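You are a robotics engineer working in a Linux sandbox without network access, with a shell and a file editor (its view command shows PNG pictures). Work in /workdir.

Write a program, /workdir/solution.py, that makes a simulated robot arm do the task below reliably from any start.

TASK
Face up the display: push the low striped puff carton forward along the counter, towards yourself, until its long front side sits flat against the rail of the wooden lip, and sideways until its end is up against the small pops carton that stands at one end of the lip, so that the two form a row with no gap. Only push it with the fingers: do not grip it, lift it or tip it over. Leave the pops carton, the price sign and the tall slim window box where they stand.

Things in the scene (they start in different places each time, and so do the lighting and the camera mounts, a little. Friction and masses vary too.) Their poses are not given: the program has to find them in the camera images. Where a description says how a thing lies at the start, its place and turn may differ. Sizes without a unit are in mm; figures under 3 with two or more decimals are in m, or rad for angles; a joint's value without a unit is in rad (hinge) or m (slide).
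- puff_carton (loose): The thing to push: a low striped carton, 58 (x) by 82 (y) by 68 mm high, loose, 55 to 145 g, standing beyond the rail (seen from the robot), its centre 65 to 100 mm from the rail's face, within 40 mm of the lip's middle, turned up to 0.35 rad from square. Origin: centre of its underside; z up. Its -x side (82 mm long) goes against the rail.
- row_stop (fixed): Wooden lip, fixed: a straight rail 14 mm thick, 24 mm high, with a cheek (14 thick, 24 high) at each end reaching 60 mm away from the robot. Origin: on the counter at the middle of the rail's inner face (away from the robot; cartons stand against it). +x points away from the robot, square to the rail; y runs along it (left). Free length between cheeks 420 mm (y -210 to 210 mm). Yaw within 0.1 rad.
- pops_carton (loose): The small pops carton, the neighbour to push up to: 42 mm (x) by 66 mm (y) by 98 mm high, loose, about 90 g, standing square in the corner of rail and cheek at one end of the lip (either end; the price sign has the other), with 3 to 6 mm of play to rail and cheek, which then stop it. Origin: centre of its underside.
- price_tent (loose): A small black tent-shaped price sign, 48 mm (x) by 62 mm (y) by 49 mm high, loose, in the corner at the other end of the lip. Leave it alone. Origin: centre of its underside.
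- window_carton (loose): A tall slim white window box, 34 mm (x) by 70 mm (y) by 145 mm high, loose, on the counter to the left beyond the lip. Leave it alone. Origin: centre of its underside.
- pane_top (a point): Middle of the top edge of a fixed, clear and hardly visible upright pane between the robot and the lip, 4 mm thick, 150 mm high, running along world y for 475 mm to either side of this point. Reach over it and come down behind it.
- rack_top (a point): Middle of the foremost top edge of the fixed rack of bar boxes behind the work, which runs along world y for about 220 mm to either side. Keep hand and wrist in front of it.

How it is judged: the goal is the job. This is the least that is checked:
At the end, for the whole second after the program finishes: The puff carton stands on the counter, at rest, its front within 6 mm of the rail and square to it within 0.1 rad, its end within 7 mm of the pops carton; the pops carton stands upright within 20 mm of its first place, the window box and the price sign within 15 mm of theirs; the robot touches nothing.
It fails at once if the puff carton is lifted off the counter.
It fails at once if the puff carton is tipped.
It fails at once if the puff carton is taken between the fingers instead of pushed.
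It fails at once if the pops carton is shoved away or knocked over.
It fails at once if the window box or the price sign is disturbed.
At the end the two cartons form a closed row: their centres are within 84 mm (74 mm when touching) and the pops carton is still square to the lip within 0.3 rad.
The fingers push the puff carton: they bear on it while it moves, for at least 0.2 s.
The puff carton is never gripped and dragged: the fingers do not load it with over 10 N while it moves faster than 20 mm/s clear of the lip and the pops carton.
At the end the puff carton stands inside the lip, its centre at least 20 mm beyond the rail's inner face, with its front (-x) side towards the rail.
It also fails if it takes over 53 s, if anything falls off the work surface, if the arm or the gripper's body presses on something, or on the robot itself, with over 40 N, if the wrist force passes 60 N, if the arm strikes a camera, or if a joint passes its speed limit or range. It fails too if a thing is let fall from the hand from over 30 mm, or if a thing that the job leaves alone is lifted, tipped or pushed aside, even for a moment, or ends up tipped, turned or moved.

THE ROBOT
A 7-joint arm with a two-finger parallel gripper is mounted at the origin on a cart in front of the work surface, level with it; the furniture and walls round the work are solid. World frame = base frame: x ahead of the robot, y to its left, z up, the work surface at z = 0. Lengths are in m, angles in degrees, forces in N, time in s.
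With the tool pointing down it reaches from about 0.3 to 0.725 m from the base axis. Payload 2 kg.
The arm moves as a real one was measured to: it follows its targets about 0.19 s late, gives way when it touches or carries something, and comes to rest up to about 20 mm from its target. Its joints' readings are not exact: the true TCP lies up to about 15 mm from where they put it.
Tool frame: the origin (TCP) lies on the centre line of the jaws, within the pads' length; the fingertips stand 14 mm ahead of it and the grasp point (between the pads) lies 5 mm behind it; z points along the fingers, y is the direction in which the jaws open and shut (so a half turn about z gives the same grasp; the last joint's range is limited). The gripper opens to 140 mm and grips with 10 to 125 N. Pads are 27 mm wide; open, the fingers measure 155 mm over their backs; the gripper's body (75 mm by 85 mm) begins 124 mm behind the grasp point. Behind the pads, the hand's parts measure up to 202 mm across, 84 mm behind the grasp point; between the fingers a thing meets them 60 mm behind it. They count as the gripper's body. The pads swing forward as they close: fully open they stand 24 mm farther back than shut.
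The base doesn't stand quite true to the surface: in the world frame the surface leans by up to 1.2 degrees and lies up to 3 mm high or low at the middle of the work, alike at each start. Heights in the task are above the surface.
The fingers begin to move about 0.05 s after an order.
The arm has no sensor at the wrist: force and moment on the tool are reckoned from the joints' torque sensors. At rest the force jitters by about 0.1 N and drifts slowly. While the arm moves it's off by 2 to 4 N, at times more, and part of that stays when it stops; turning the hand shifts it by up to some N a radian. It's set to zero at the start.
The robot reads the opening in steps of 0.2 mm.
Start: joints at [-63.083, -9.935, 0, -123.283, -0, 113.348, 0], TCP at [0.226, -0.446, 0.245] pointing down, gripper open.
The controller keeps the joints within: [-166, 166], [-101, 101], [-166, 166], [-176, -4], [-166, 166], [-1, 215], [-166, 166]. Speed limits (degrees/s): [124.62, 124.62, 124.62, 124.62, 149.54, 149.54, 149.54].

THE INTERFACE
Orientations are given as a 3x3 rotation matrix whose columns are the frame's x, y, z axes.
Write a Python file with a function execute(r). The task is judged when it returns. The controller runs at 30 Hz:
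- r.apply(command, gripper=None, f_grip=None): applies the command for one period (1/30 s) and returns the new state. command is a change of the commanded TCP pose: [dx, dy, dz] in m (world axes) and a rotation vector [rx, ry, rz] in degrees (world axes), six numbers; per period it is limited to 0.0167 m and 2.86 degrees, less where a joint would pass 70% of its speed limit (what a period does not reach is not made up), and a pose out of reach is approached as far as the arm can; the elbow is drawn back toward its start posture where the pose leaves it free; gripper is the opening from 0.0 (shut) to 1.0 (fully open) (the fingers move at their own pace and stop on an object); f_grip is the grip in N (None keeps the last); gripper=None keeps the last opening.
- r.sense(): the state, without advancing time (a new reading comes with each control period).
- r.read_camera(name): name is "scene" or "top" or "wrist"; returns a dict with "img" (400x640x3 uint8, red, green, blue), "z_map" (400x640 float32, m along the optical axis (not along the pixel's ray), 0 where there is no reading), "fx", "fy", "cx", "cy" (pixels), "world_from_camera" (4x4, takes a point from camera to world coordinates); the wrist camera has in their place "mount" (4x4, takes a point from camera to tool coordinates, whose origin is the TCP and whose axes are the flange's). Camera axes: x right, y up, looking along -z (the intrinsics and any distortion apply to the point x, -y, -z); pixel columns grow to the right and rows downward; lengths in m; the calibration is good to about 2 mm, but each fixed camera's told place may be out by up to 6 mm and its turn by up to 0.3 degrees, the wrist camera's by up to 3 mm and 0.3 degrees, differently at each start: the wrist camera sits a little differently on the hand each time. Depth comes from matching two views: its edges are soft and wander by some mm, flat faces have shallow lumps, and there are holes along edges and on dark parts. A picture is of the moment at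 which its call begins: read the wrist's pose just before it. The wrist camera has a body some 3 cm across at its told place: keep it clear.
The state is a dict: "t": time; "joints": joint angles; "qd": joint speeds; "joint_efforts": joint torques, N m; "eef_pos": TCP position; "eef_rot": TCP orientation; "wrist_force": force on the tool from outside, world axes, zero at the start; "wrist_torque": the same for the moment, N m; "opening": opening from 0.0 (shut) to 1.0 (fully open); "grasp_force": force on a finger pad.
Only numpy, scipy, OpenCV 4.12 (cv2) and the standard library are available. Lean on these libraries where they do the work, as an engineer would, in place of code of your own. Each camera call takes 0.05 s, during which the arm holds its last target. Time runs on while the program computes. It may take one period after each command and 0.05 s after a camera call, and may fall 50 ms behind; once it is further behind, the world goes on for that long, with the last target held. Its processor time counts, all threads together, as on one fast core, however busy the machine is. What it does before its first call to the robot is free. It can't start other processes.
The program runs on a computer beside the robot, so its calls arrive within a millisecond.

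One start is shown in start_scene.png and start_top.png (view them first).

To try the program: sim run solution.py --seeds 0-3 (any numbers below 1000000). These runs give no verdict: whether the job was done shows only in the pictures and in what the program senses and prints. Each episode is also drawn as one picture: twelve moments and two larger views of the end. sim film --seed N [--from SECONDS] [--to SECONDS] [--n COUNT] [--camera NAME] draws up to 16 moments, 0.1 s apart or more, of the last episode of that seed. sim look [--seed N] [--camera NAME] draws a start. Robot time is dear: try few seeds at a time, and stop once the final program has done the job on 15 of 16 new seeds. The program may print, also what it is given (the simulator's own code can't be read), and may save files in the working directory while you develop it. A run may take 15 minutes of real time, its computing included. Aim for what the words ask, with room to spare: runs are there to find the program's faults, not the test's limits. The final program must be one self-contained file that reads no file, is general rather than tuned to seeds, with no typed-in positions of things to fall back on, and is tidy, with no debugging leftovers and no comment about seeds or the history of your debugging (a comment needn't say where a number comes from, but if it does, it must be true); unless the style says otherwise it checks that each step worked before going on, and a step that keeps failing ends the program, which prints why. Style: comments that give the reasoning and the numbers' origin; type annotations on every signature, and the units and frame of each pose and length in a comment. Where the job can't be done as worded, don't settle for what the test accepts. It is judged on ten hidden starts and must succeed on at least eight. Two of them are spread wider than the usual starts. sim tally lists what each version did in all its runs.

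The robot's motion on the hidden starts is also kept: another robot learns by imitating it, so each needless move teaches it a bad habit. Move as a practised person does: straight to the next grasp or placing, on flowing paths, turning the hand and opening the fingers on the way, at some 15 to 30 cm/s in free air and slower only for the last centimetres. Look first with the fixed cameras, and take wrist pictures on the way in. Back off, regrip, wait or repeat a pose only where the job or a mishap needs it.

View /workdir/start_scene.png

View /workdir/start_top.png

```bash
cd /workdir; ls -la; sim --help; sim run --help; sim look --help; sim film --help; python3 -V; nproc
```

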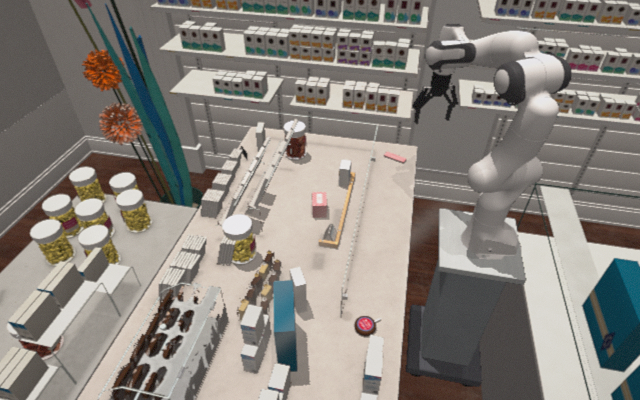

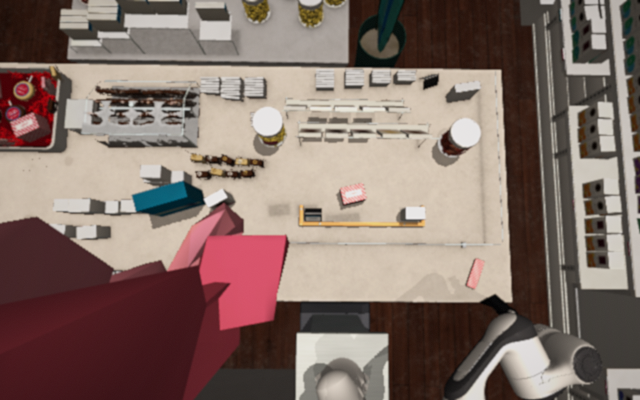

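```text
total 772
drwxr-xr-x  3 agent agent   4096 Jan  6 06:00 .
drwxr-xr-x 23 root  root    4096 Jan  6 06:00 ..
drwxr-xr-x  2 agent agent   4096 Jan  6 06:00 pics
-rw-r--r--  1 agent agent 449615 Jan  1  1970 start_scene.png
-rw-r--r--  1 agent agent 324144 Jan  1  1970 start_top.png
usage: sim [-h] {run,look,film,tally} ...

positional arguments:
  {run,look,film,tally}

options:
  -h, --help            show this help message and exit
usage: sim run [-h] [--seeds SEEDS] [--film] program

positional arguments:
  program

options:
  -h, --help     show this help message and exit
  --seeds SEEDS
  --film
usage: sim look [-h] [--seed SEED] [--camera CAMERA]

options:
  -h, --help       show this help message and exit
  --seed SEED
  --camera CAMERA
usage: sim film [-h] [--seed SEED] [--from START] [--to STOP] [--n N]
                [--camera CAMERA]

options:
  -h, --help       show this help message and exit
  --seed SEED
  --from START
  --to STOP
  --n N
  --camera CAMERA
Python 3.13.15
4
```

```bash
cd /workdir; mkdir -p data; cat > probe.py <<'E'
import numpy as np, pickle, time, os
def execute(r):
    s=r.sense(); print(s)
    d={n:r.read_camera(n) for n in ("scene","top","wrist")}
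    d['top2']=r.read_camera('top')
    d['s']=s
    k=len(os.listdir('data'))
    pickle.dump(d,open(f'data/p{int(time.time()*1000)}.pkl','wb'))
    for n in ("scene","top","wrist"): print(n,{a:b for a,b in d[n].items() if a not in('img','z_map')})
E
sim run probe.py --seeds 0-5 | tail -80; ls -la data pics
```

```text
           [-1.07690813e-02,  8.09777483e-07, -9.99942012e-01]]), 'wrist_force': array([0., 0., 0.]), 'wrist_torque': array([-0.00187333, -0.00260427, -0.00398239]), 'grasp_force': 0.0, 'opening': 0.9995571428571426}
    scene {'fx': 428.84724775171674, 'fy': 428.84724775171674, 'cx': 321.0295843248782, 'cy': 196.28552099239502, 'world_from_camera': array([[-0.97794466,  0.14328149, -0.15196924,  0.3811871 ],
           [-0.20860509, -0.63381318,  0.74482533,  1.22872255],
           [ 0.01039957,  0.76009951,  0.64972347,  1.18225648],
           [ 0.        ,  0.        ,  0.        ,  1.        ]])}
    top {'fx': 413.9968799368405, 'fy': 413.9968799368405, 'cx': 324.5465696206066, 'cy': 195.53852978181925, 'world_from_camera': array([[-0.0123772 ,  0.990503  , -0.13693287,  0.42803568],
           [-0.99987569, -0.01359769, -0.00798122,  0.05913368],
           [-0.00976739,  0.13681706,  0.99054818,  1.48629043],
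           [ 0.        ,  0.        ,  0.        ,  1.        ]])}
    wrist {'fx': 306.11609067565627, 'fy': 306.11609067565627, 'cx': 322.17143818818545, 'cy': 196.66164286622438, 'mount': array([[-8.07792085e-04, -9.71160609e-01, -2.38424870e-01,
            -7.98684056e-02],
           [-9.99999649e-01,  8.37241327e-04, -2.22459825e-05,
             8.59177324e-04],
           [ 2.21223576e-04,  2.38424768e-01, -9.71160945e-01,
            -2.10362344e-01],
           [ 0.00000000e+00,  0.00000000e+00,  0.00000000e+00,
             1.00000000e+00]])}
seed 4: ran (1.5 s)
  peaks (forces smoothed over 0.04 s; joint_speed as a share of its limit): {'wrist_N': 0.08, 'joint_speed': 0.0}
  printed:
    {'t': 0.0, 'joints': array([-6.30825796e+01, -9.37415216e+00,  1.59066575e-03, -1.23306566e+02,
            6.65032308e-05,  1.13315451e+02, -2.06759402e-04]), 'qd': array([-0.02118918, -0.03064592, -0.04405346, -0.00615436,  0.00631512,
           -0.00967941,  0.01202211]), 'joint_efforts': array([ -0.18369534, -27.29542586,  -0.37457308,  24.87350314,
             0.65557878,   2.85285246,   0.03164492]), 'eef_pos': array([ 0.22579813, -0.44470729,  0.24005776]), 'eef_rot': array([[ 4.52706775e-01, -8.91646107e-01, -4.87800041e-03],
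           [-8.91594431e-01, -4.52733055e-01,  9.59953783e-03],
           [-1.07678226e-02,  3.42219079e-06, -9.99942025e-01]]), 'wrist_force': array([0., 0., 0.]), 'wrist_torque': array([ 0.00739695, -0.0053128 ,  0.00794348]), 'grasp_force': 0.0, 'opening': 0.9995571428571426}
    scene {'fx': 428.84724775171674, 'fy': 428.84724775171674, 'cx': 321.0295843248782, 'cy': 196.28552099239502, 'world_from_camera': array([[-9.79398139e-01,  1.32602957e-01, -1.52301479e-01,
             3.87621508e-01],
           [-2.01936153e-01, -6.39240231e-01,  7.42020025e-01,
             1.23947044e+00],
           [ 1.03681642e-03,  7.57488206e-01,  6.52848024e-01,
             1.19381238e+00],
           [ 0.00000000e+00,  0.00000000e+00,  0.00000000e+00,
             1.00000000e+00]])}
    top {'fx': 413.9968799368405, 'fy': 413.9968799368405, 'cx': 324.5465696206066, 'cy': 195.53852978181925, 'world_from_camera': array([[-3.26717616e-02,  9.87246571e-01, -1.55810024e-01,
             4.28830366e-01],
           [-9.99465084e-01, -3.24984012e-02,  3.66054664e-03,
             6.54368496e-02],
           [-1.44971454e-03,  1.55846275e-01,  9.87780257e-01,
             1.45913913e+00],
           [ 0.00000000e+00,  0.00000000e+00,  0.00000000e+00,
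             1.00000000e+00]])}
    wrist {'fx': 306.11609067565627, 'fy': 306.11609067565627, 'cx': 322.17143818818545, 'cy': 196.66164286622438, 'mount': array([[-8.07792085e-04, -9.71160609e-01, -2.38424870e-01,
            -7.98703349e-02],
           [-9.99999649e-01,  8.37241327e-04, -2.22459825e-05,
             8.59188422e-04],
           [ 2.21223576e-04,  2.38424768e-01, -9.71160945e-01,
            -2.10363344e-01],
           [ 0.00000000e+00,  0.00000000e+00,  0.00000000e+00,
             1.00000000e+00]])}
seed 5: ran (1.56 s, 0.06 s of it while the program computed)
  peaks (forces smoothed over 0.04 s; joint_speed as a share of its limit): {'wrist_N': 0.08, 'joint_speed': 0.0}
  printed:
    {'t': 0.0, 'joints': array([-6.30825511e+01, -9.37429226e+00,  1.55630927e-03, -1.23306873e+02,
            9.16033013e-05,  1.13315285e+02, -2.46778431e-04]), 'qd': array([-0.03078116, -0.05171837, -0.00769814, -0.01813169,  0.00904264,
           -0.06021771, -0.0155969 ]), 'joint_efforts': array([ -0.17931151, -27.29797863,  -0.36494021,  24.85713926,
             0.65368217,   2.83640562,   0.04984872]), 'eef_pos': array([ 0.22579685, -0.44470458,  0.24005622]), 'eef_rot': array([[ 4.52707132e-01, -8.91645914e-01, -4.88018771e-03],
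           [-8.91594180e-01, -4.52733435e-01,  9.60495214e-03],
           [-1.07736405e-02,  2.91662849e-06, -9.99941963e-01]]), 'wrist_force': array([0., 0., 0.]), 'wrist_torque': array([-0.00062513,  0.00167327,  0.00268227]), 'grasp_force': 0.0, 'opening': 0.9995571428571426}
    scene {'fx': 428.84724775171674, 'fy': 428.84724775171674, 'cx': 321.0295843248782, 'cy': 196.28552099239502, 'world_from_camera': array([[-0.97853193,  0.1189123 , -0.16833042,  0.38325571],
           [-0.20552473, -0.6237602 ,  0.7541106 ,  1.24506808],
           [-0.01532479,  0.77251736,  0.63480869,  1.17076433],
           [ 0.        ,  0.        ,  0.        ,  1.        ]])}
    top {'fx': 413.9968799368405, 'fy': 413.9968799368405, 'cx': 324.5465696206066, 'cy': 195.53852978181925, 'world_from_camera': array([[-1.97016575e-02,  9.86690331e-01, -1.61412627e-01,
             4.03109665e-01],
           [-9.99796328e-01, -2.01496090e-02, -1.13856983e-03,
             6.54607181e-02],
           [-4.37581717e-03,  1.61357320e-01,  9.86886350e-01,
             1.48902813e+00],
           [ 0.00000000e+00,  0.00000000e+00,  0.00000000e+00,
             1.00000000e+00]])}
    wrist {'fx': 306.11609067565627, 'fy': 306.11609067565627, 'cx': 322.17143818818545, 'cy': 196.66164286622438, 'mount': array([[-8.07792085e-04, -9.71160609e-01, -2.38424870e-01,
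            -7.98672616e-02],
           [-9.99999649e-01,  8.37241327e-04, -2.22459825e-05,
             8.57188002e-04],
           [ 2.21223576e-04,  2.38424768e-01, -9.71160945e-01,
            -2.10364763e-01],
           [ 0.00000000e+00,  0.00000000e+00,  0.00000000e+00,
             1.00000000e+00]])}
6 run
data:
total 42032
drwxr-xr-x 2 agent agent    4096 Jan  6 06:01 .
drwxr-xr-x 4 agent agent    4096 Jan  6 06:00 ..
-rw-r--r-- 1 agent agent 7170165 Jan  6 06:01 p1799215292923.pkl
-rw-r--r-- 1 agent agent 7170165 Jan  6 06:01 p1799215294427.pkl
-rw-r--r-- 1 agent agent 7170165 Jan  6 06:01 p1799215294643.pkl
-rw-r--r-- 1 agent agent 7170165 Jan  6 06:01 p1799215295119.pkl
-rw-r--r-- 1 agent agent 7170165 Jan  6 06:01 p1799215310967.pkl
-rw-r--r-- 1 agent agent 7170165 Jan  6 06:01 p1799215312030.pkl

pics:
total 8
drwxr-xr-x 2 agent agent 4096 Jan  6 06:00 .
drwxr-xr-x 4 agent agent 4096 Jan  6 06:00 ..
```

```bash
cd /workdir; cat > viz.py <<'E'
import numpy as np, pickle, glob, cv2
def cloud(c,T=None):
    T=c['world_from_camera'] if T is None else T
    z=c['z_map']; v,u=np.mgrid[:400,:640]
    p=np.stack([(u-c['cx'])/c['fx']*z,-(v-c['cy'])/c['fy']*z,-z],-1)
    return p@T[:3,:3].T+T[:3,3], z>0
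def ortho(P,ok,img,res=0.002,rad=1):
    p=P[ok];col=img[ok];o=np.argsort(p[:,2]);p=p[o];col=col[o]
    m=p[:,2]<0.35;p=p[m];col=col[m]
    H,W=int(0.65/res),int(1.0/res)
    A=np.zeros((H,W,3),np.uint8);Z=np.zeros((H,W,3),np.uint8)
    i=((0.95-p[:,0])/res).astype(int);j=((0.5-p[:,1])/res).astype(int)
    zc=cv2.applyColorMap(np.clip((p[:,2]+0.02)/0.2*255,0,255).astype(np.uint8)[:,None],cv2.COLORMAP_TURBO)[:,0]
    for a in range(rad+1):
      for b in range(rad+1):
        m=(i+a>=0)&(i+a<H)&(j+b>=0)&(j+b<W)
        A[i[m]+a,j[m]+b]=col[m][:,::-1];Z[i[m]+a,j[m]+b]=zc[m]
    return A,Z
if __name__=='__main__':
    rows=[]
    for f in sorted(glob.glob('data/p*.pkl')):
        d=pickle.load(open(f,'rb'))
        a=ortho(*cloud(d['top']),d['top']['img']);b=ortho(*cloud(d['scene']),d['scene']['img'])
        rows.append(np.hstack([a[0],a[1],b[1]]))
    cv2.imwrite('pics/a.png',np.vstack(rows[:3]));cv2.imwrite('pics/b.png',np.vstack(rows[3:]))
    cv2.imwrite('pics/w.png',d['wrist']['img'][...,::-1])
E
python3 viz.py
```

View /workdir/pics/a.png

View /workdir/pics/b.png

View /workdir/pics/w.png

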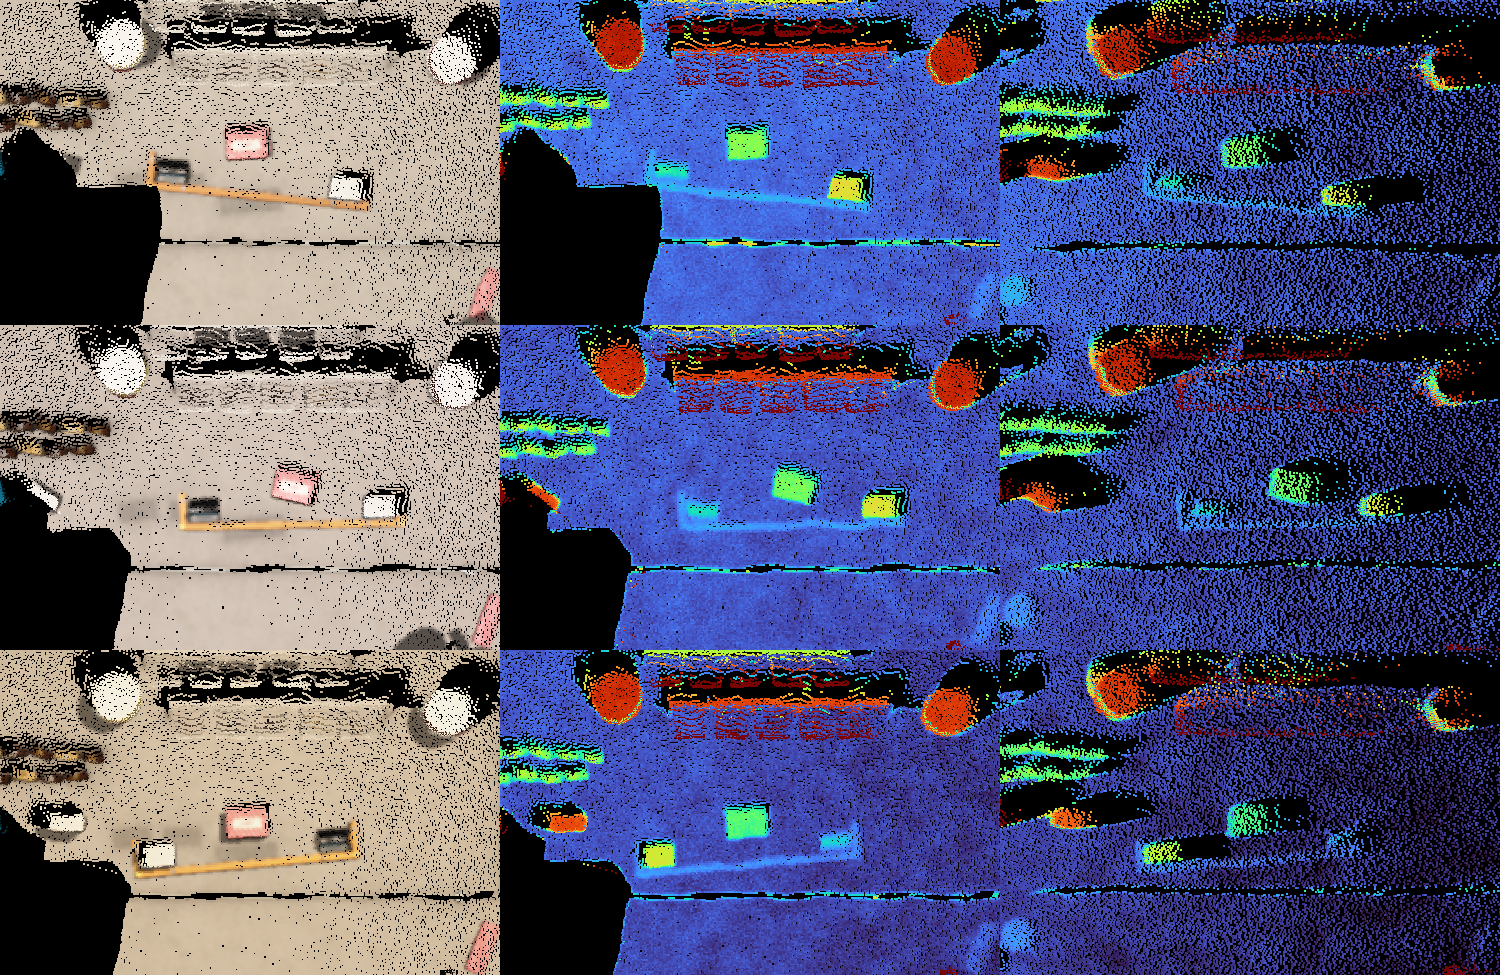

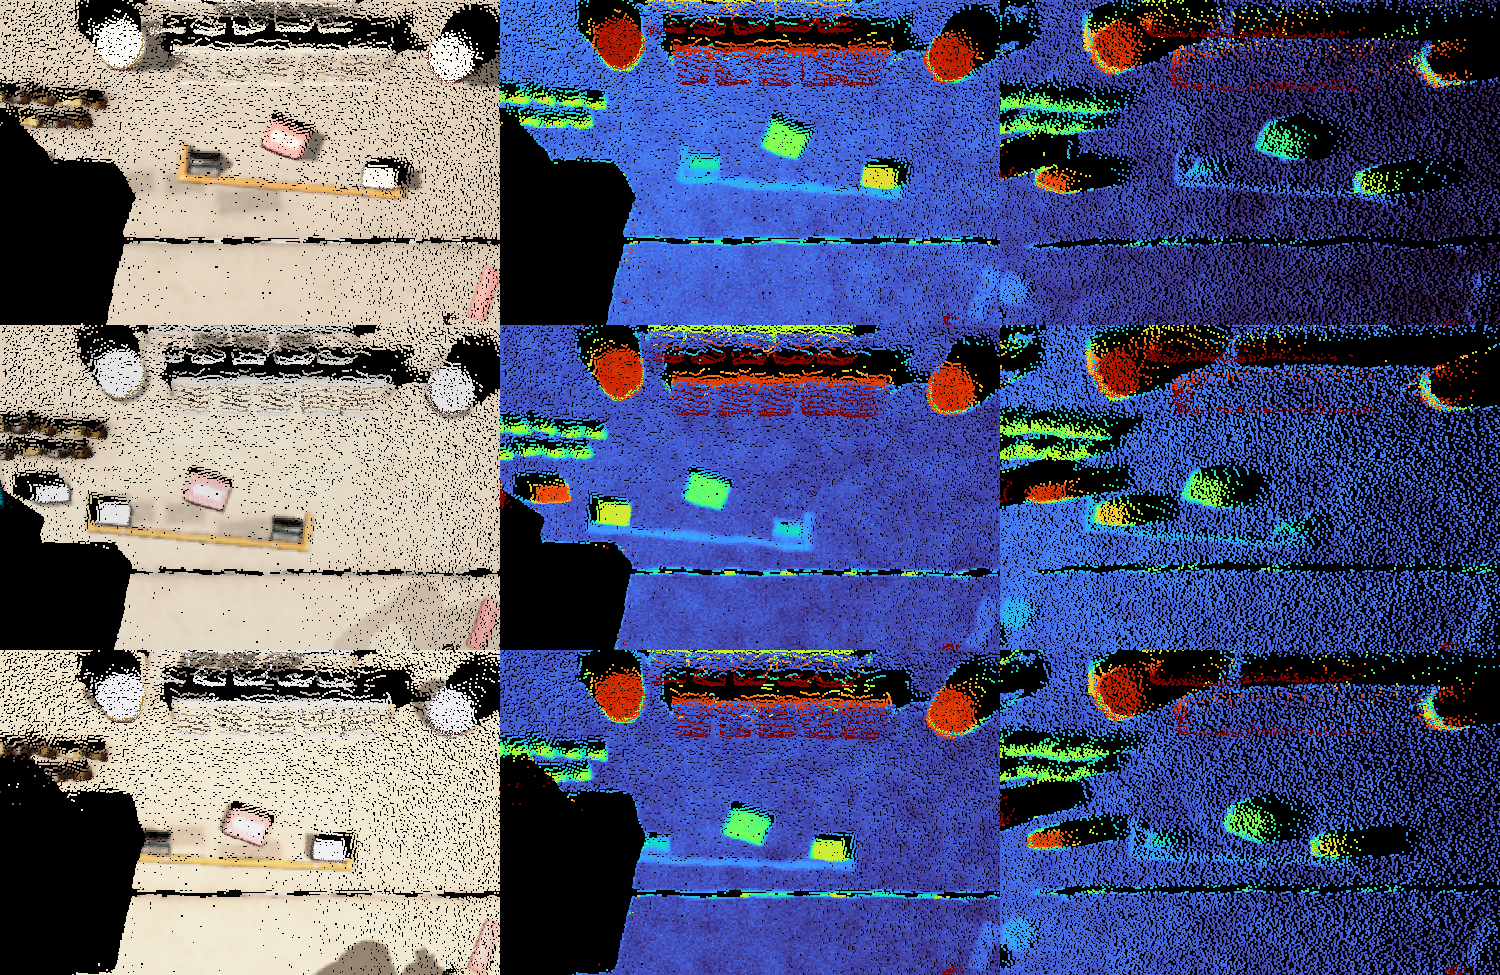

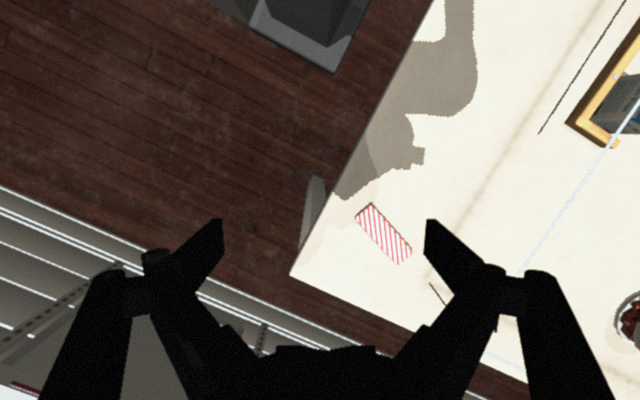

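```bash
cd /workdir; cat > v2.py <<'E'
from viz import *
im=np.full((900,1400,3),255,np.uint8)
for k,f in enumerate(sorted(glob.glob('data/p*.pkl'))):
    d=pickle.load(open(f,'rb'))
    for n,col in(('top',(255,0,0)),('scene',(0,0,255))):
        P,ok=cloud(d[n]);p=P[ok]
        t=p[(abs(p[:,2])<0.02)&(p[:,0]>0.35)&(p[:,0]<0.77)&(abs(p[:,1])<0.35)]
        for _ in range(4):
            A=np.c_[t[:,:2]-[0.6,0],np.ones(len(t))];c=np.linalg.lstsq(A,t[:,2],rcond=None)[0];e=t[:,2]-A@c;t=t[abs(e)<2.5*e.std()]
        q=p[(abs(p[:,1])<0.2)&(p[:,0]>0.7)&(p[:,0]<0.82)&(p[:,2]>0.15)&(p[:,2]<.5)]
        print(k,n,c.round(4),e.std().round(4),np.percentile(q[:,0],[1,5]).round(3),np.percentile(q[:,2],[5,50,95]).round(3))
        if k in(0,3):
          for x,y,z in p[(abs(p[:,1])<0.2)&(p[:,0]>0.35)&(p[:,0]<1.05)&(p[:,2]>-0.02)&(p[:,2]<.42)]:
            im[int(860-z*2000),min(1399,int((x-.35)*2000))]=col
for x in np.arange(.4,1.05,.05): cv2.putText(im,f'|{x:.2f}',(int((x-.35)*2000),895),0,.5,(0,0,0))
for z in np.arange(0,.42,.05): cv2.putText(im,f'_{z:.2f}',(0,int(860-z*2000)),0,.5,(0,0,0))
cv2.imwrite('pics/a.png',im)
E
python3 v2.py; sim look --seed 3 --camera foo; sim look --seed 3
```

View /workdir/pics/a.png

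```text
0 top [0.0041 0.0057 0.0046] 0.0035 [0.778 0.779] [0.212 0.272 0.29 ]
0 scene [0.004  0.0101 0.0018] 0.0035 [0.764 0.765] [0.171 0.259 0.282]
1 top [ 0.0035  0.0028 -0.0002] 0.0036 [0.776 0.777] [0.201 0.267 0.287]
1 scene [ 0.0069  0.0028 -0.0008] 0.0037 [0.779 0.78 ] [0.197 0.267 0.281]
2 top [ 0.0032  0.0098 -0.0047] 0.0035 [0.773 0.774] [0.195 0.262 0.283]
2 scene [ 0.0059  0.0085 -0.0082] 0.0037 [0.779 0.781] [0.191 0.259 0.274]
3 top [0.0074 0.0072 0.0048] 0.0036 [0.78  0.781] [0.217 0.274 0.291]
3 scene [ 0.007   0.0101 -0.0073] 0.0037 [0.771 0.772] [0.182 0.256 0.273]
4 top [ 0.002   0.0073 -0.0021] 0.0035 [0.77  0.771] [0.189 0.264 0.284]
4 scene [0.0061 0.0067 0.0071] 0.0038 [0.774 0.775] [0.187 0.269 0.288]
5 top [ 0.0065  0.0042 -0.0028] 0.0036 [0.775 0.776] [0.198 0.266 0.283]
5 scene [0.0026 0.0035 0.0024] 0.0035 [0.779 0.781] [0.196 0.268 0.283]
picture: /workdir/pics/look_2.png
refused: cameras: scene, top, wrist
```

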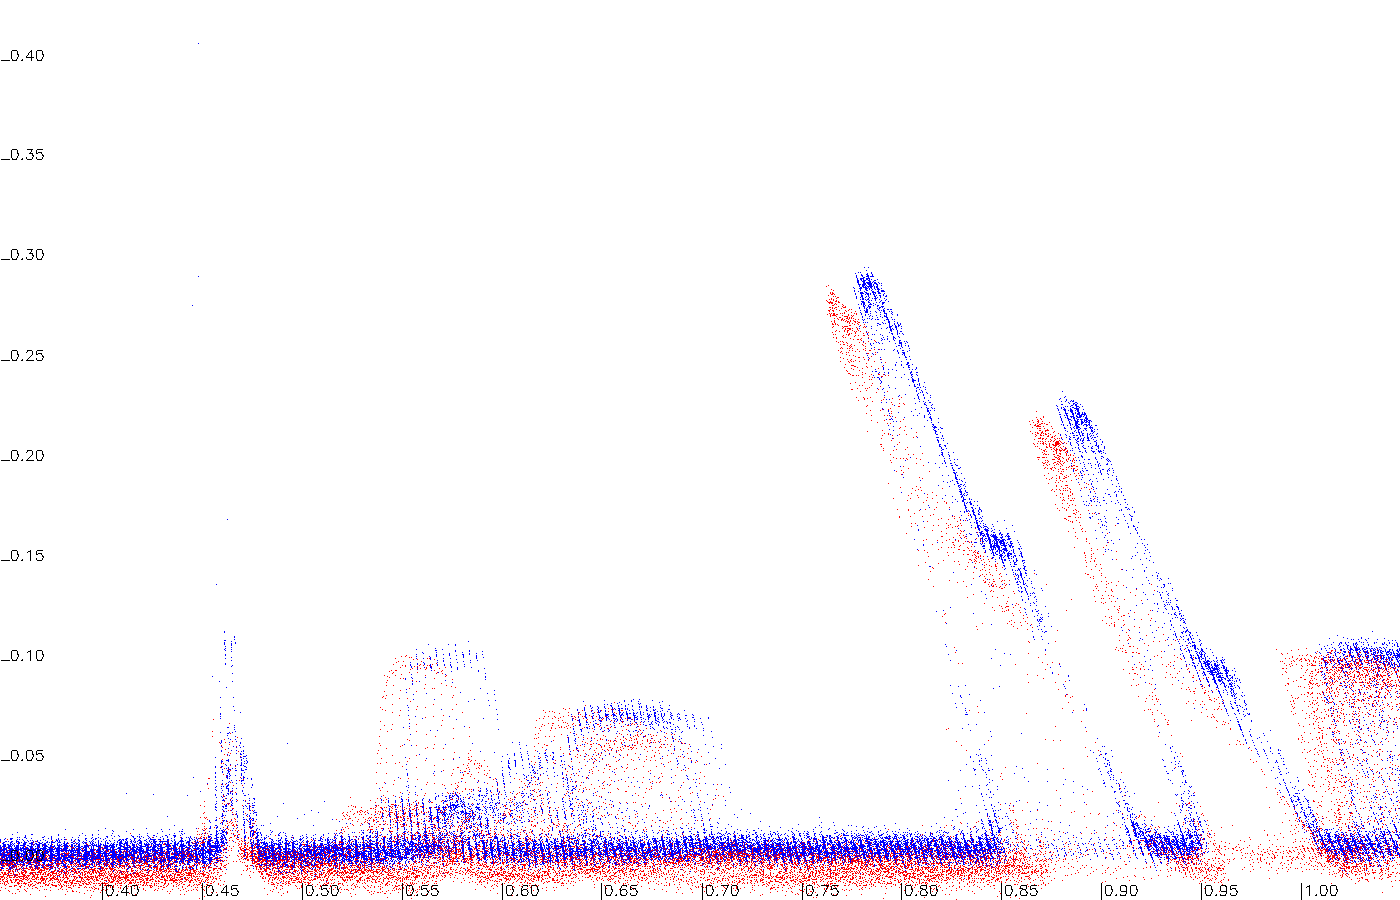

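```bash
cd /workdir; cat > probe2.py <<'E'
import numpy as np, pickle, time
from scipy.spatial.transform import Rotation as Ro
def down(yaw): return Ro.from_euler('z',yaw,degrees=True).as_matrix()@np.diag([1.,-1,-1])
def execute(r):
    s=r.sense(); p=s['eef_pos'].copy(); R=s['eef_rot'].copy(); log=[]; shots=[]
    def go(p1,R1,T,g,hold=20):
        nonlocal p,R,s
        n=int(T*30);p0=p.copy();R0=R.copy();w=Ro.from_matrix(R1@R0.T).as_rotvec()
        for i in range(1,n+1+hold):
            u=min(1,i/n);u=u*u*(3-2*u)
            pn=p0+(np.array(p1)-p0)*u;Rn=Ro.from_rotvec(w*u).as_matrix()@R0
            s=r.apply(np.r_[pn-p,Ro.from_matrix(Rn@R.T).as_rotvec(degrees=True)],gripper=g)
            p,R=pn,Rn;log.append((p,R,s))
        print(np.round((s['eef_pos']-p)*1000,1),Ro.from_matrix(s['eef_rot']@R.T).as_rotvec(degrees=True).round(2),s['wrist_force'].round(1),s['joints'].round(0),s['opening'])
        shots.append({'s':s,**{n:r.read_camera(n) for n in('scene','top','wrist')}})
    go([.58,0,.24],down(0),2.5,0)
    go([.62,0,.15],down(0),1,0.25)
    go([.62,0,.15],down(-90),2,0)
    go([.68,0,.13],down(-90),1,0)
    go([.58,0,.24],down(90),3.6,0)
    pickle.dump((log,shots),open('data/m.pkl','wb'))
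E
sim run probe2.py --seeds 3; cat > v3.py <<'E'
from viz import *
log,shots=pickle.load(open('data/m.pkl','rb'))
cv2.imwrite('pics/a.png',np.vstack([np.hstack([d['wrist']['img'],cv2.resize(d['scene']['img'][0:250,180:580],(640,400),interpolation=cv2.INTER_CUBIC),cv2.applyColorMap(np.clip(d['wrist']['z_map']*600,0,255).astype(np.uint8),cv2.COLORMAP_TURBO)[...,::-1]]) for d in shots[:4]])[...,::-1])
im=np.full((1000,1800,3),255,np.uint8)
cols=[(255,0,0),(0,150,0),(0,0,255),(0,150,255),(150,0,150)]
for d,col in zip(shots,cols):
  for n in('scene','top'):
    P,ok=cloud(d[n]);q=(P[ok]-d['s']['eef_pos'])@d['s']['eef_rot']
    q=q[(abs(q[:,0])<.12)&(abs(q[:,1])<.12)&(q[:,2]<.03)&(q[:,2]>-.45)]
    for x,y,z in q:
        cv2.circle(im,(int(300+x*2000),int(920+z*2000)),1,col,-1);cv2.circle(im,(int(900+y*2000),int(920+z*2000)),1,col,-1)
        if -.29<z<-.22: cv2.circle(im,(int(1500+x*2000),int(500+y*2000)),1,col,-1)
for c in(300,900,1500):
  for k in(-200,-100,0,100,200): cv2.line(im,(c+k,0),(c+k,999),(190,190,190))
for k in range(0,10): cv2.line(im,(0,920-k*100),(1200,920-k*100),(190,190,190))
cv2.line(im,(1200,500),(1800,500),(190,190,190))
cv2.imwrite('pics/b.png',im)
E
python3 v3.py
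```

View /workdir/pics/a.png

View /workdir/pics/b.png

```text
seed 3: ran (15.48 s)
  peaks (forces smoothed over 0.04 s; joint_speed as a share of its limit): {'wrist_N': 0.97, 'joint_speed': 0.5}
  printed:
    [-2.1  1.2 -2.9] [ 0.69 -0.53  0.17] [-2.5 -1.  -2.4] [ -18.    3.   18. -109.   -0.  113.    0.] 0.0
    [-7.9  0.1 -2. ] [0.53 0.7  0.5 ] [-5.3  0.7 -1.3] [  -9.   15.   10. -107.   -2.  121.    1.] 0.25077857142857135
    [-5.6 -4.7 -1.5] [-1.25  0.59  0.95] [-0.7 -2.1 -2.5] [   1.   15.   -1. -107.   -1.  121.   90.] 0.0
    [-3.  -4.5 -1.9] [-1.49  0.08  0.95] [-1.9 -1.1 -2.1] [  1.  26.  -1. -93.  -1. 119.  90.] 0.0
    [ 8.3 -4.4 -4. ] [-0.22  0.4  -0.66] [-1.8 -0.9 -2.6] [  -7.    6.    7. -106.   -1.  111.  -89.] 0.0
seed 3 drawn, picture: /workdir/pics/film_7_3.png
1 run
```

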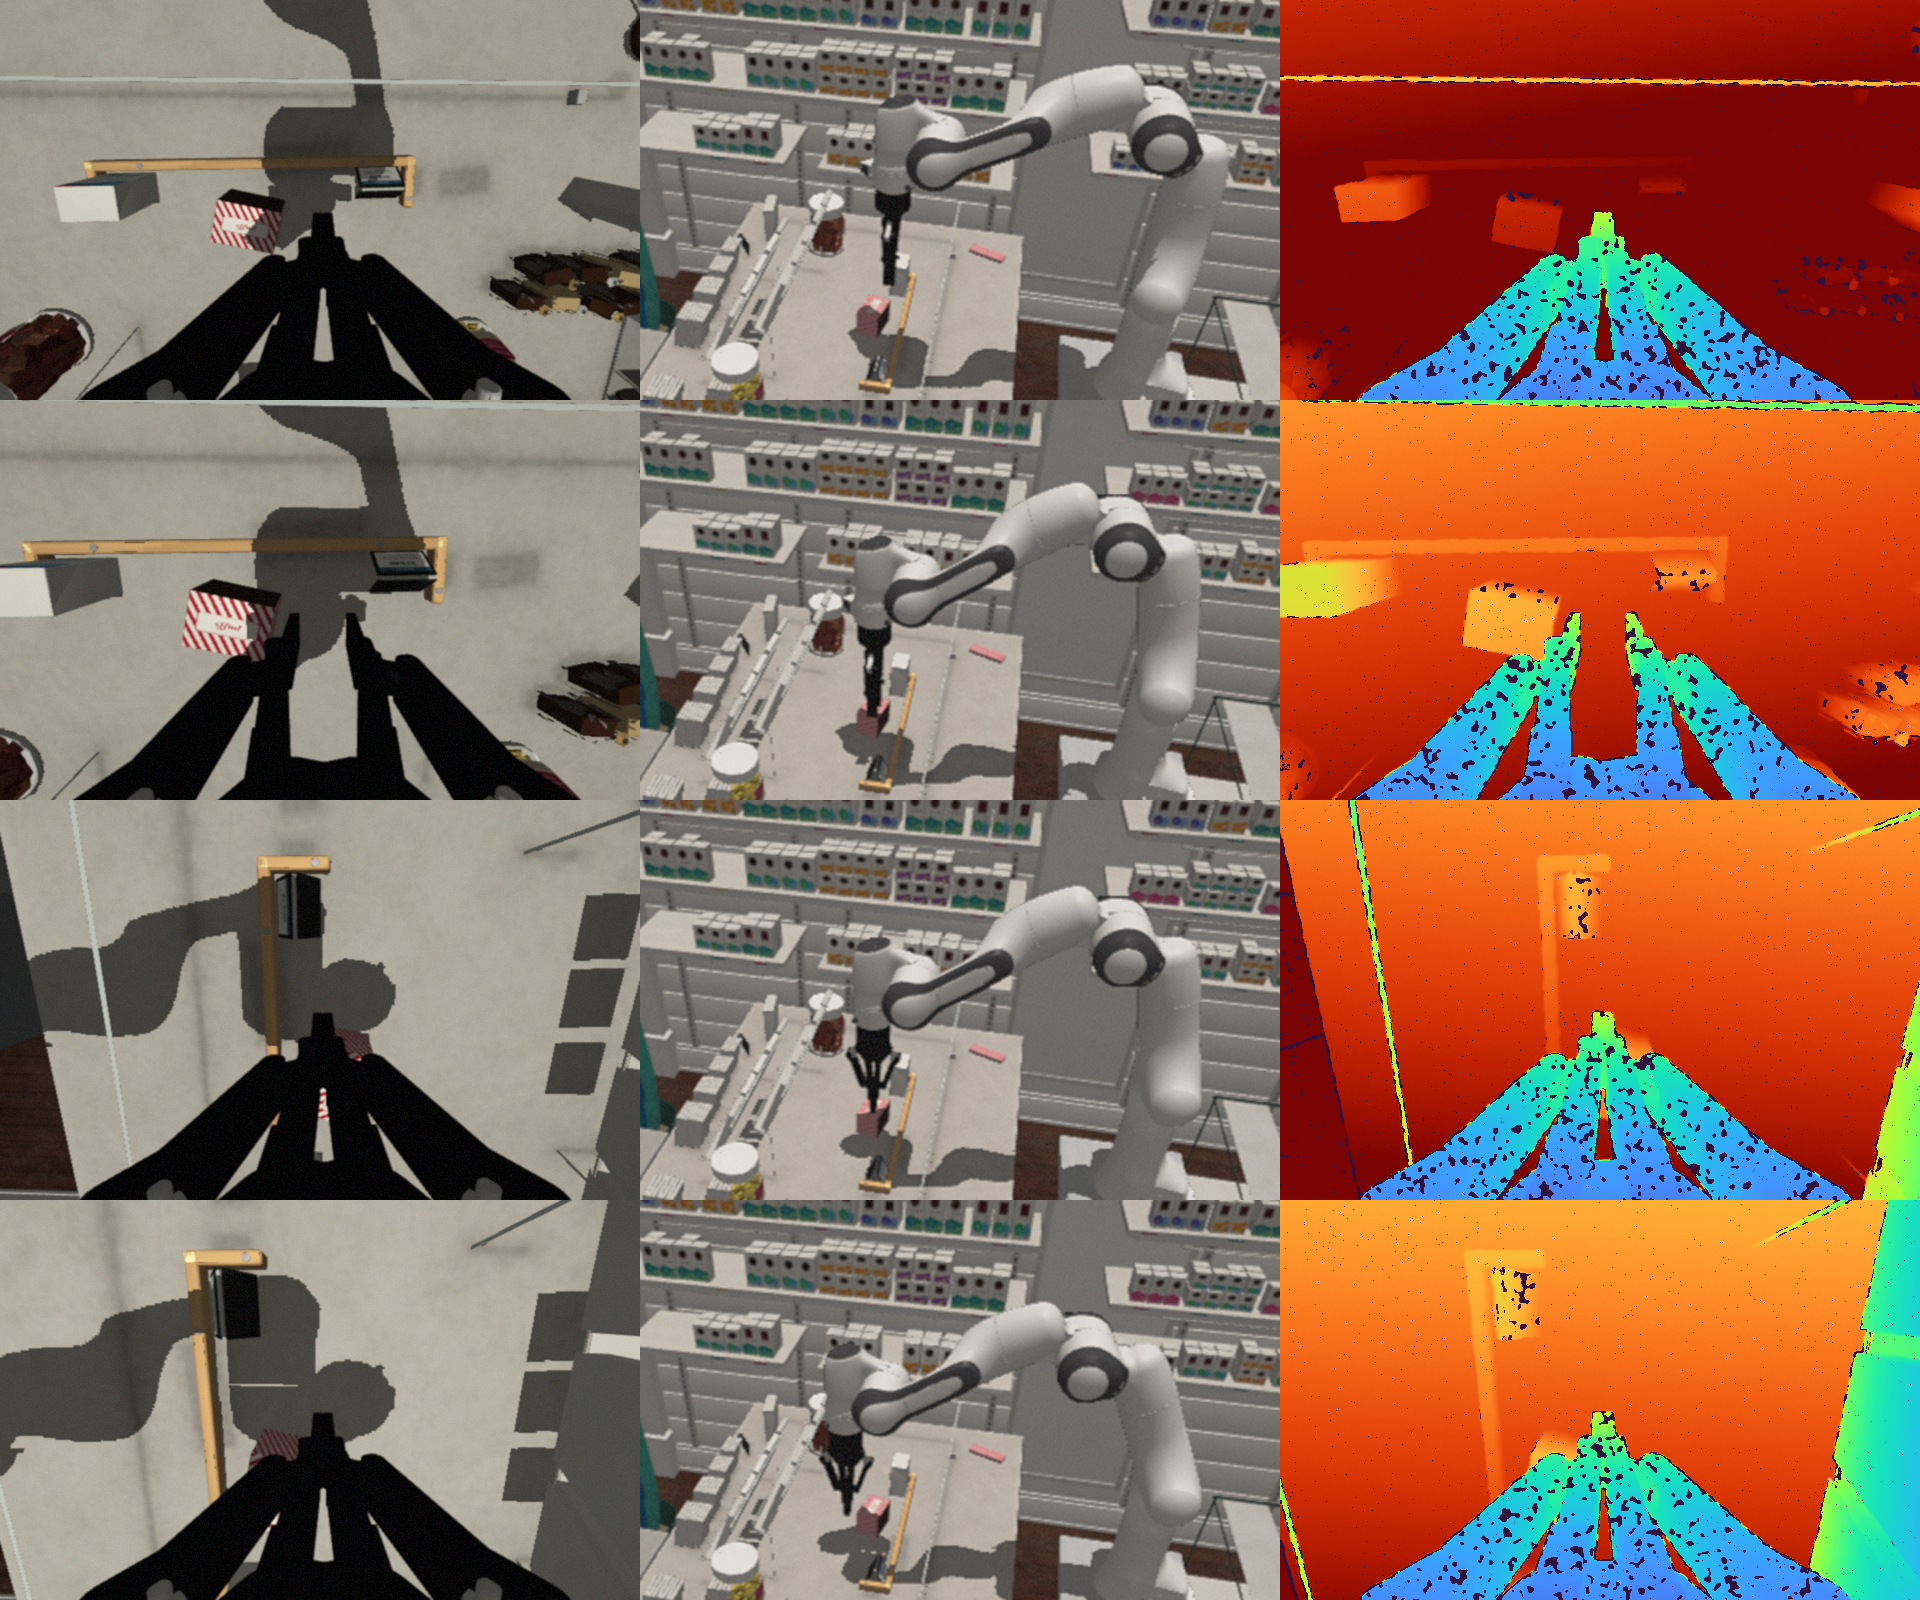

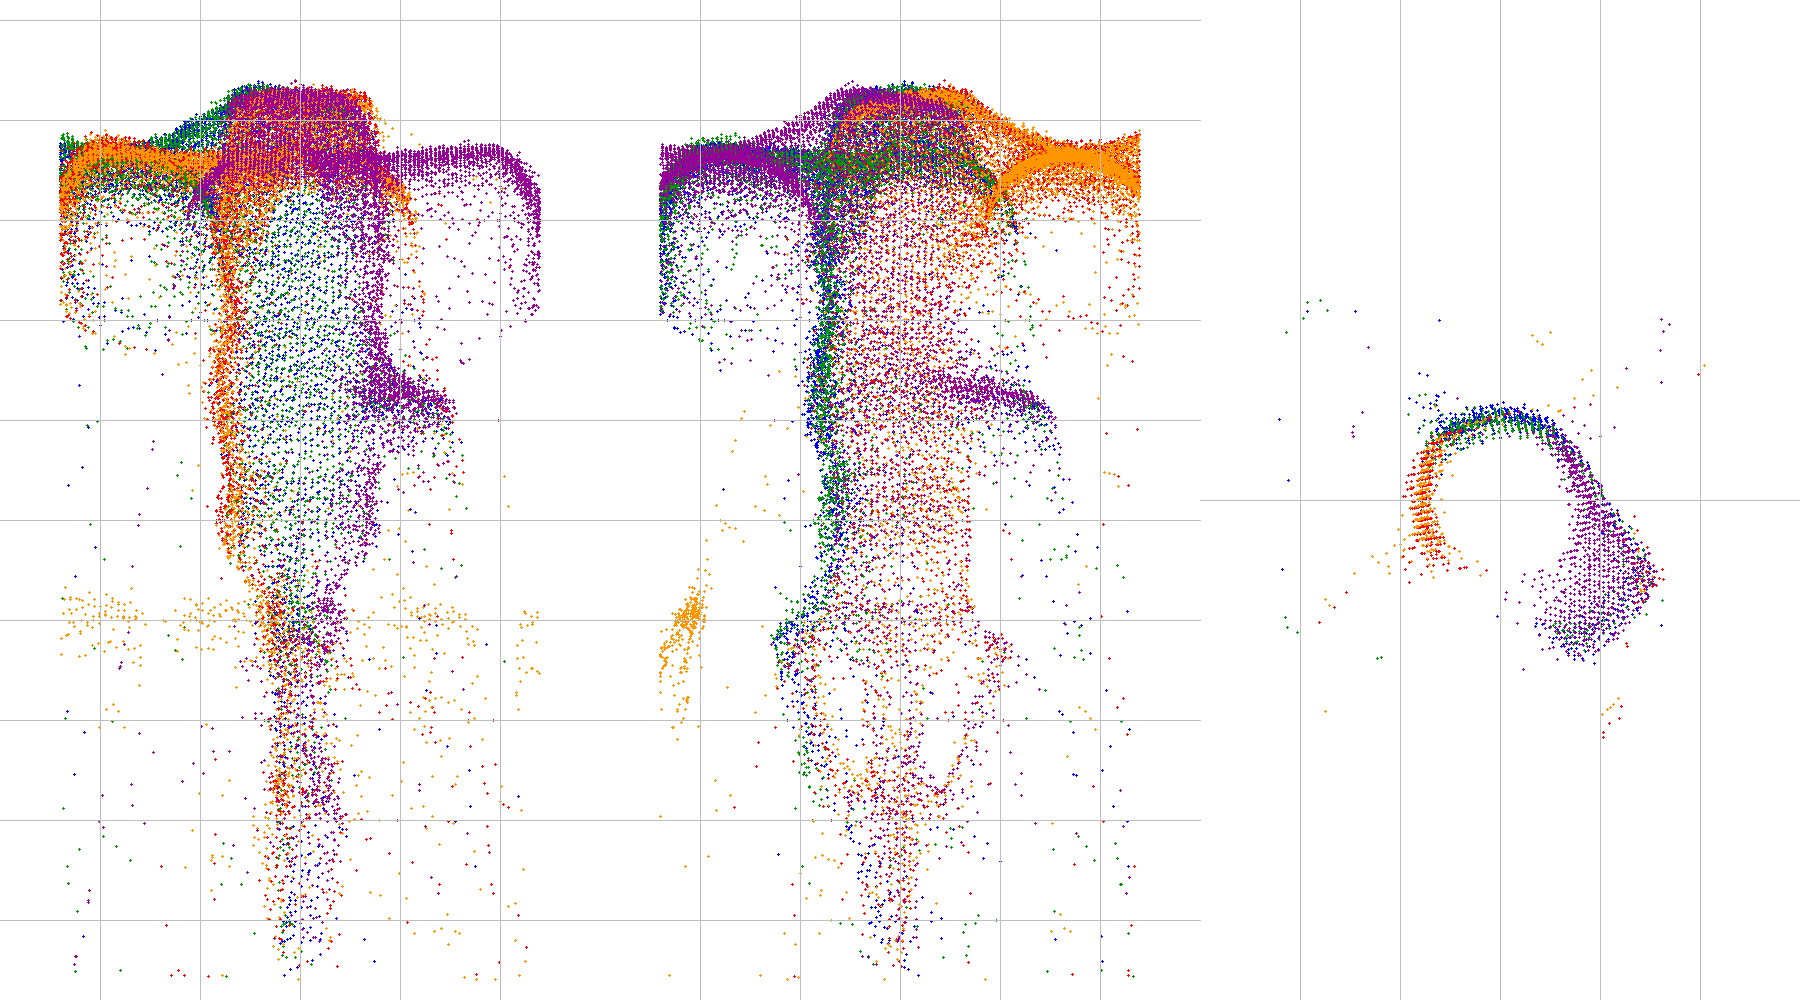

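```bash
cd /workdir; cat > v4.py <<'E'
from viz import *
log,shots=pickle.load(open('data/m.pkl','rb'))
im=np.full((800,1900,3),255,np.uint8)
for k,d in enumerate(shots[:2]):
    P,ok=cloud(d['wrist'],d['wrist']['mount']);q=P[ok&(d['wrist']['img'].max(2)<40)]
    q=q[(q[:,2]<.03)&(abs(q[:,1])<.08)&(q[:,2]>-.13)]
    for x,y,z in q:
        im[int(670+z*5000)%800,int(400+k*800+y*5000)]=(0,0,0)
        if k==0 and abs(x)<.03: im[int(670+z*5000)%800,int(1750+x*5000)%1900]=(0,0,255)
for c in range(0,1900,50): cv2.line(im,(c,0),(c,999),(200,200,200) if c not in(400,1200,1750) else (255,0,0))
for k in range(-2,14): cv2.line(im,(0,670-k*50),(1900,670-k*50),(200,200,200) if k else (255,0,0))
cv2.imwrite('pics/a.png',im)
for p,R,s in log[60:200:4]: print(round(s['t'],2),(p*1000).round(0),((s['eef_pos']-p)*1000).round(1),s['wrist_force'].round(1))
# wrist cloud vs world
d=shots[3];T=np.eye(4);T[:3,:3]=d['s']['eef_rot'];T[:3,3]=d['s']['eef_pos']
P,ok=cloud(d['wrist'],T@d['wrist']['mount']);p=P[ok];p=p[p[:,0]>.75]
for z in np.arange(0.02,.32,.02):
    q=p[abs(p[:,2]-z)<.01]
    if len(q)>20: print(round(z,2),len(q),np.percentile(q[:,0],[2,50]).round(3))
E
python3 v4.py; sed -i '/print/s/; print(s)//; /for n in ("scene","top","wrist"): print/d' probe.py; sim run probe.py --seeds 6-25 | tail -3
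```

View /workdir/pics/a.png

```text
2.03 [548. -41. 240.] [-40.6 -29.6   0.6] [-2.  -1.  -3.2]
2.17 [563. -22. 240.] [-35.1 -24.3  -0. ] [-3.8 -2.4 -1. ]
2.3 [574.  -8. 240.] [-27.5 -17.9  -0.9] [-3.4 -1.4 -1.1]
2.43 [579.  -1. 240.] [-18.3  -9.7  -1.9] [-1.6 -1.9 -2.4]
2.57 [580.   0. 240.] [-8.6 -0.1 -3. ] [-2.9 -1.3 -1.2]
2.7 [580.   0. 240.] [-3.9  3.6 -3.7] [-4.2 -1.1 -2.8]
2.83 [580.   0. 240.] [-2.6  2.7 -3.6] [-3.6 -1.3 -1.9]
2.97 [580.   0. 240.] [-2.3  1.4 -3.1] [-2.8 -0.9 -2.4]
3.1 [580.   0. 240.] [-2.1  1.1 -2.9] [-2.6 -0.9 -2.3]
3.38 [581.   0. 239.] [-2.6  1.3 -1.9] [-2.7 -1.2 -2.4]
3.52 [584.   0. 231.] [-6.3  1.2  6.1] [-2.5 -1.3 -1.9]
3.65 [590.   0. 217.] [-13.1   1.3  16.6] [-3.1 -1.7 -0.5]
3.78 [598.   0. 199.] [-19.6   1.2  24.3] [-2.8 -1.   0.3]
3.92 [606.   0. 182.] [-21.5   1.   26.6] [-2.5  0.7 -0.5]
4.05 [613.   0. 166.] [-21.5   0.8  23.3] [-3.3 -0.6 -0.8]
4.18 [618.   0. 154.] [-19.8   0.9  16.1] [-1.6 -0.2 -1.5]
4.32 [620.   0. 150.] [-16.    1.2   5.9] [-3.2 -0.1 -1.6]
4.45 [620.   0. 150.] [-12.2   1.5  -2.3] [-4.2 -1.2  0. ]
4.58 [620.   0. 150.] [-10.3   1.3  -3.8] [-4.5 -1.5  0.3]
4.72 [620.   0. 150.] [-8.7  0.9 -2.5] [-4.8 -0.1 -0.7]
4.85 [620.   0. 150.] [-8.   0.6 -1.9] [-4.9  0.7 -0.6]
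4.98 [620.   0. 150.] [-7.9  0.1 -2. ] [-5.3  0.7 -1.3]
5.27 [620.   0. 150.] [-7.9 -0.4 -2.2] [-4.   1.  -1.6]
5.4 [620.   0. 150.] [-7.8 -1.1 -2.2] [-3.4  0.5 -1.3]
5.53 [620.   0. 150.] [-7.7 -2.  -2.3] [-2.   0.8 -1.9]
5.67 [620.   0. 150.] [-7.7 -2.6 -2.4] [-1.4  0.8 -1.8]
5.8 [620.   0. 150.] [-7.6 -3.2 -2.5] [-0.1 -0.  -1.3]
5.93 [620.   0. 150.] [-7.4 -3.8 -2.5] [-1.8  0.8 -2.5]
6.07 [620.   0. 150.] [-7.3 -4.4 -2.5] [-1.2  1.8 -1.2]
6.2 [620.   0. 150.] [-7.1 -4.8 -2.5] [-0.8  0.7 -1.1]
6.33 [620.   0. 150.] [-6.9 -4.9 -2.4] [-0.6  0.7 -1.4]
6.47 [620.   0. 150.] [-6.7 -4.9 -2.2] [-0.3  0.8 -1. ]
6.6 [620.   0. 150.] [-6.5 -4.8 -2. ] [-0.3  1.3 -0.2]
6.73 [620.   0. 150.] [-6.3 -4.8 -1.8] [-1.1  0.7 -0.9]
6.87 [620.   0. 150.] [-6.1 -4.8 -1.7] [-2.1 -0.5 -2.4]
0.02 19799 [0.767 0.883]
0.04 271 [0.755 0.88 ]
0.06 164 [0.768 0.846]
0.08 107 [0.817 0.824]
0.1 128 [0.788 0.823]
0.12 198 [0.758 0.844]
0.14 379 [0.828 0.837]
0.16 4999 [0.819 0.824]
0.18 6486 [0.811 0.815]
0.2 6632 [0.803 0.807]
0.22 6328 [0.795 0.799]
0.24 3400 [0.787 0.793]
seed 25: ran (1.5 s)
  peaks (forces smoothed over 0.04 s; joint_speed as a share of its limit): {'wrist_N': 0.08, 'joint_speed': 0.0}
20 run
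```

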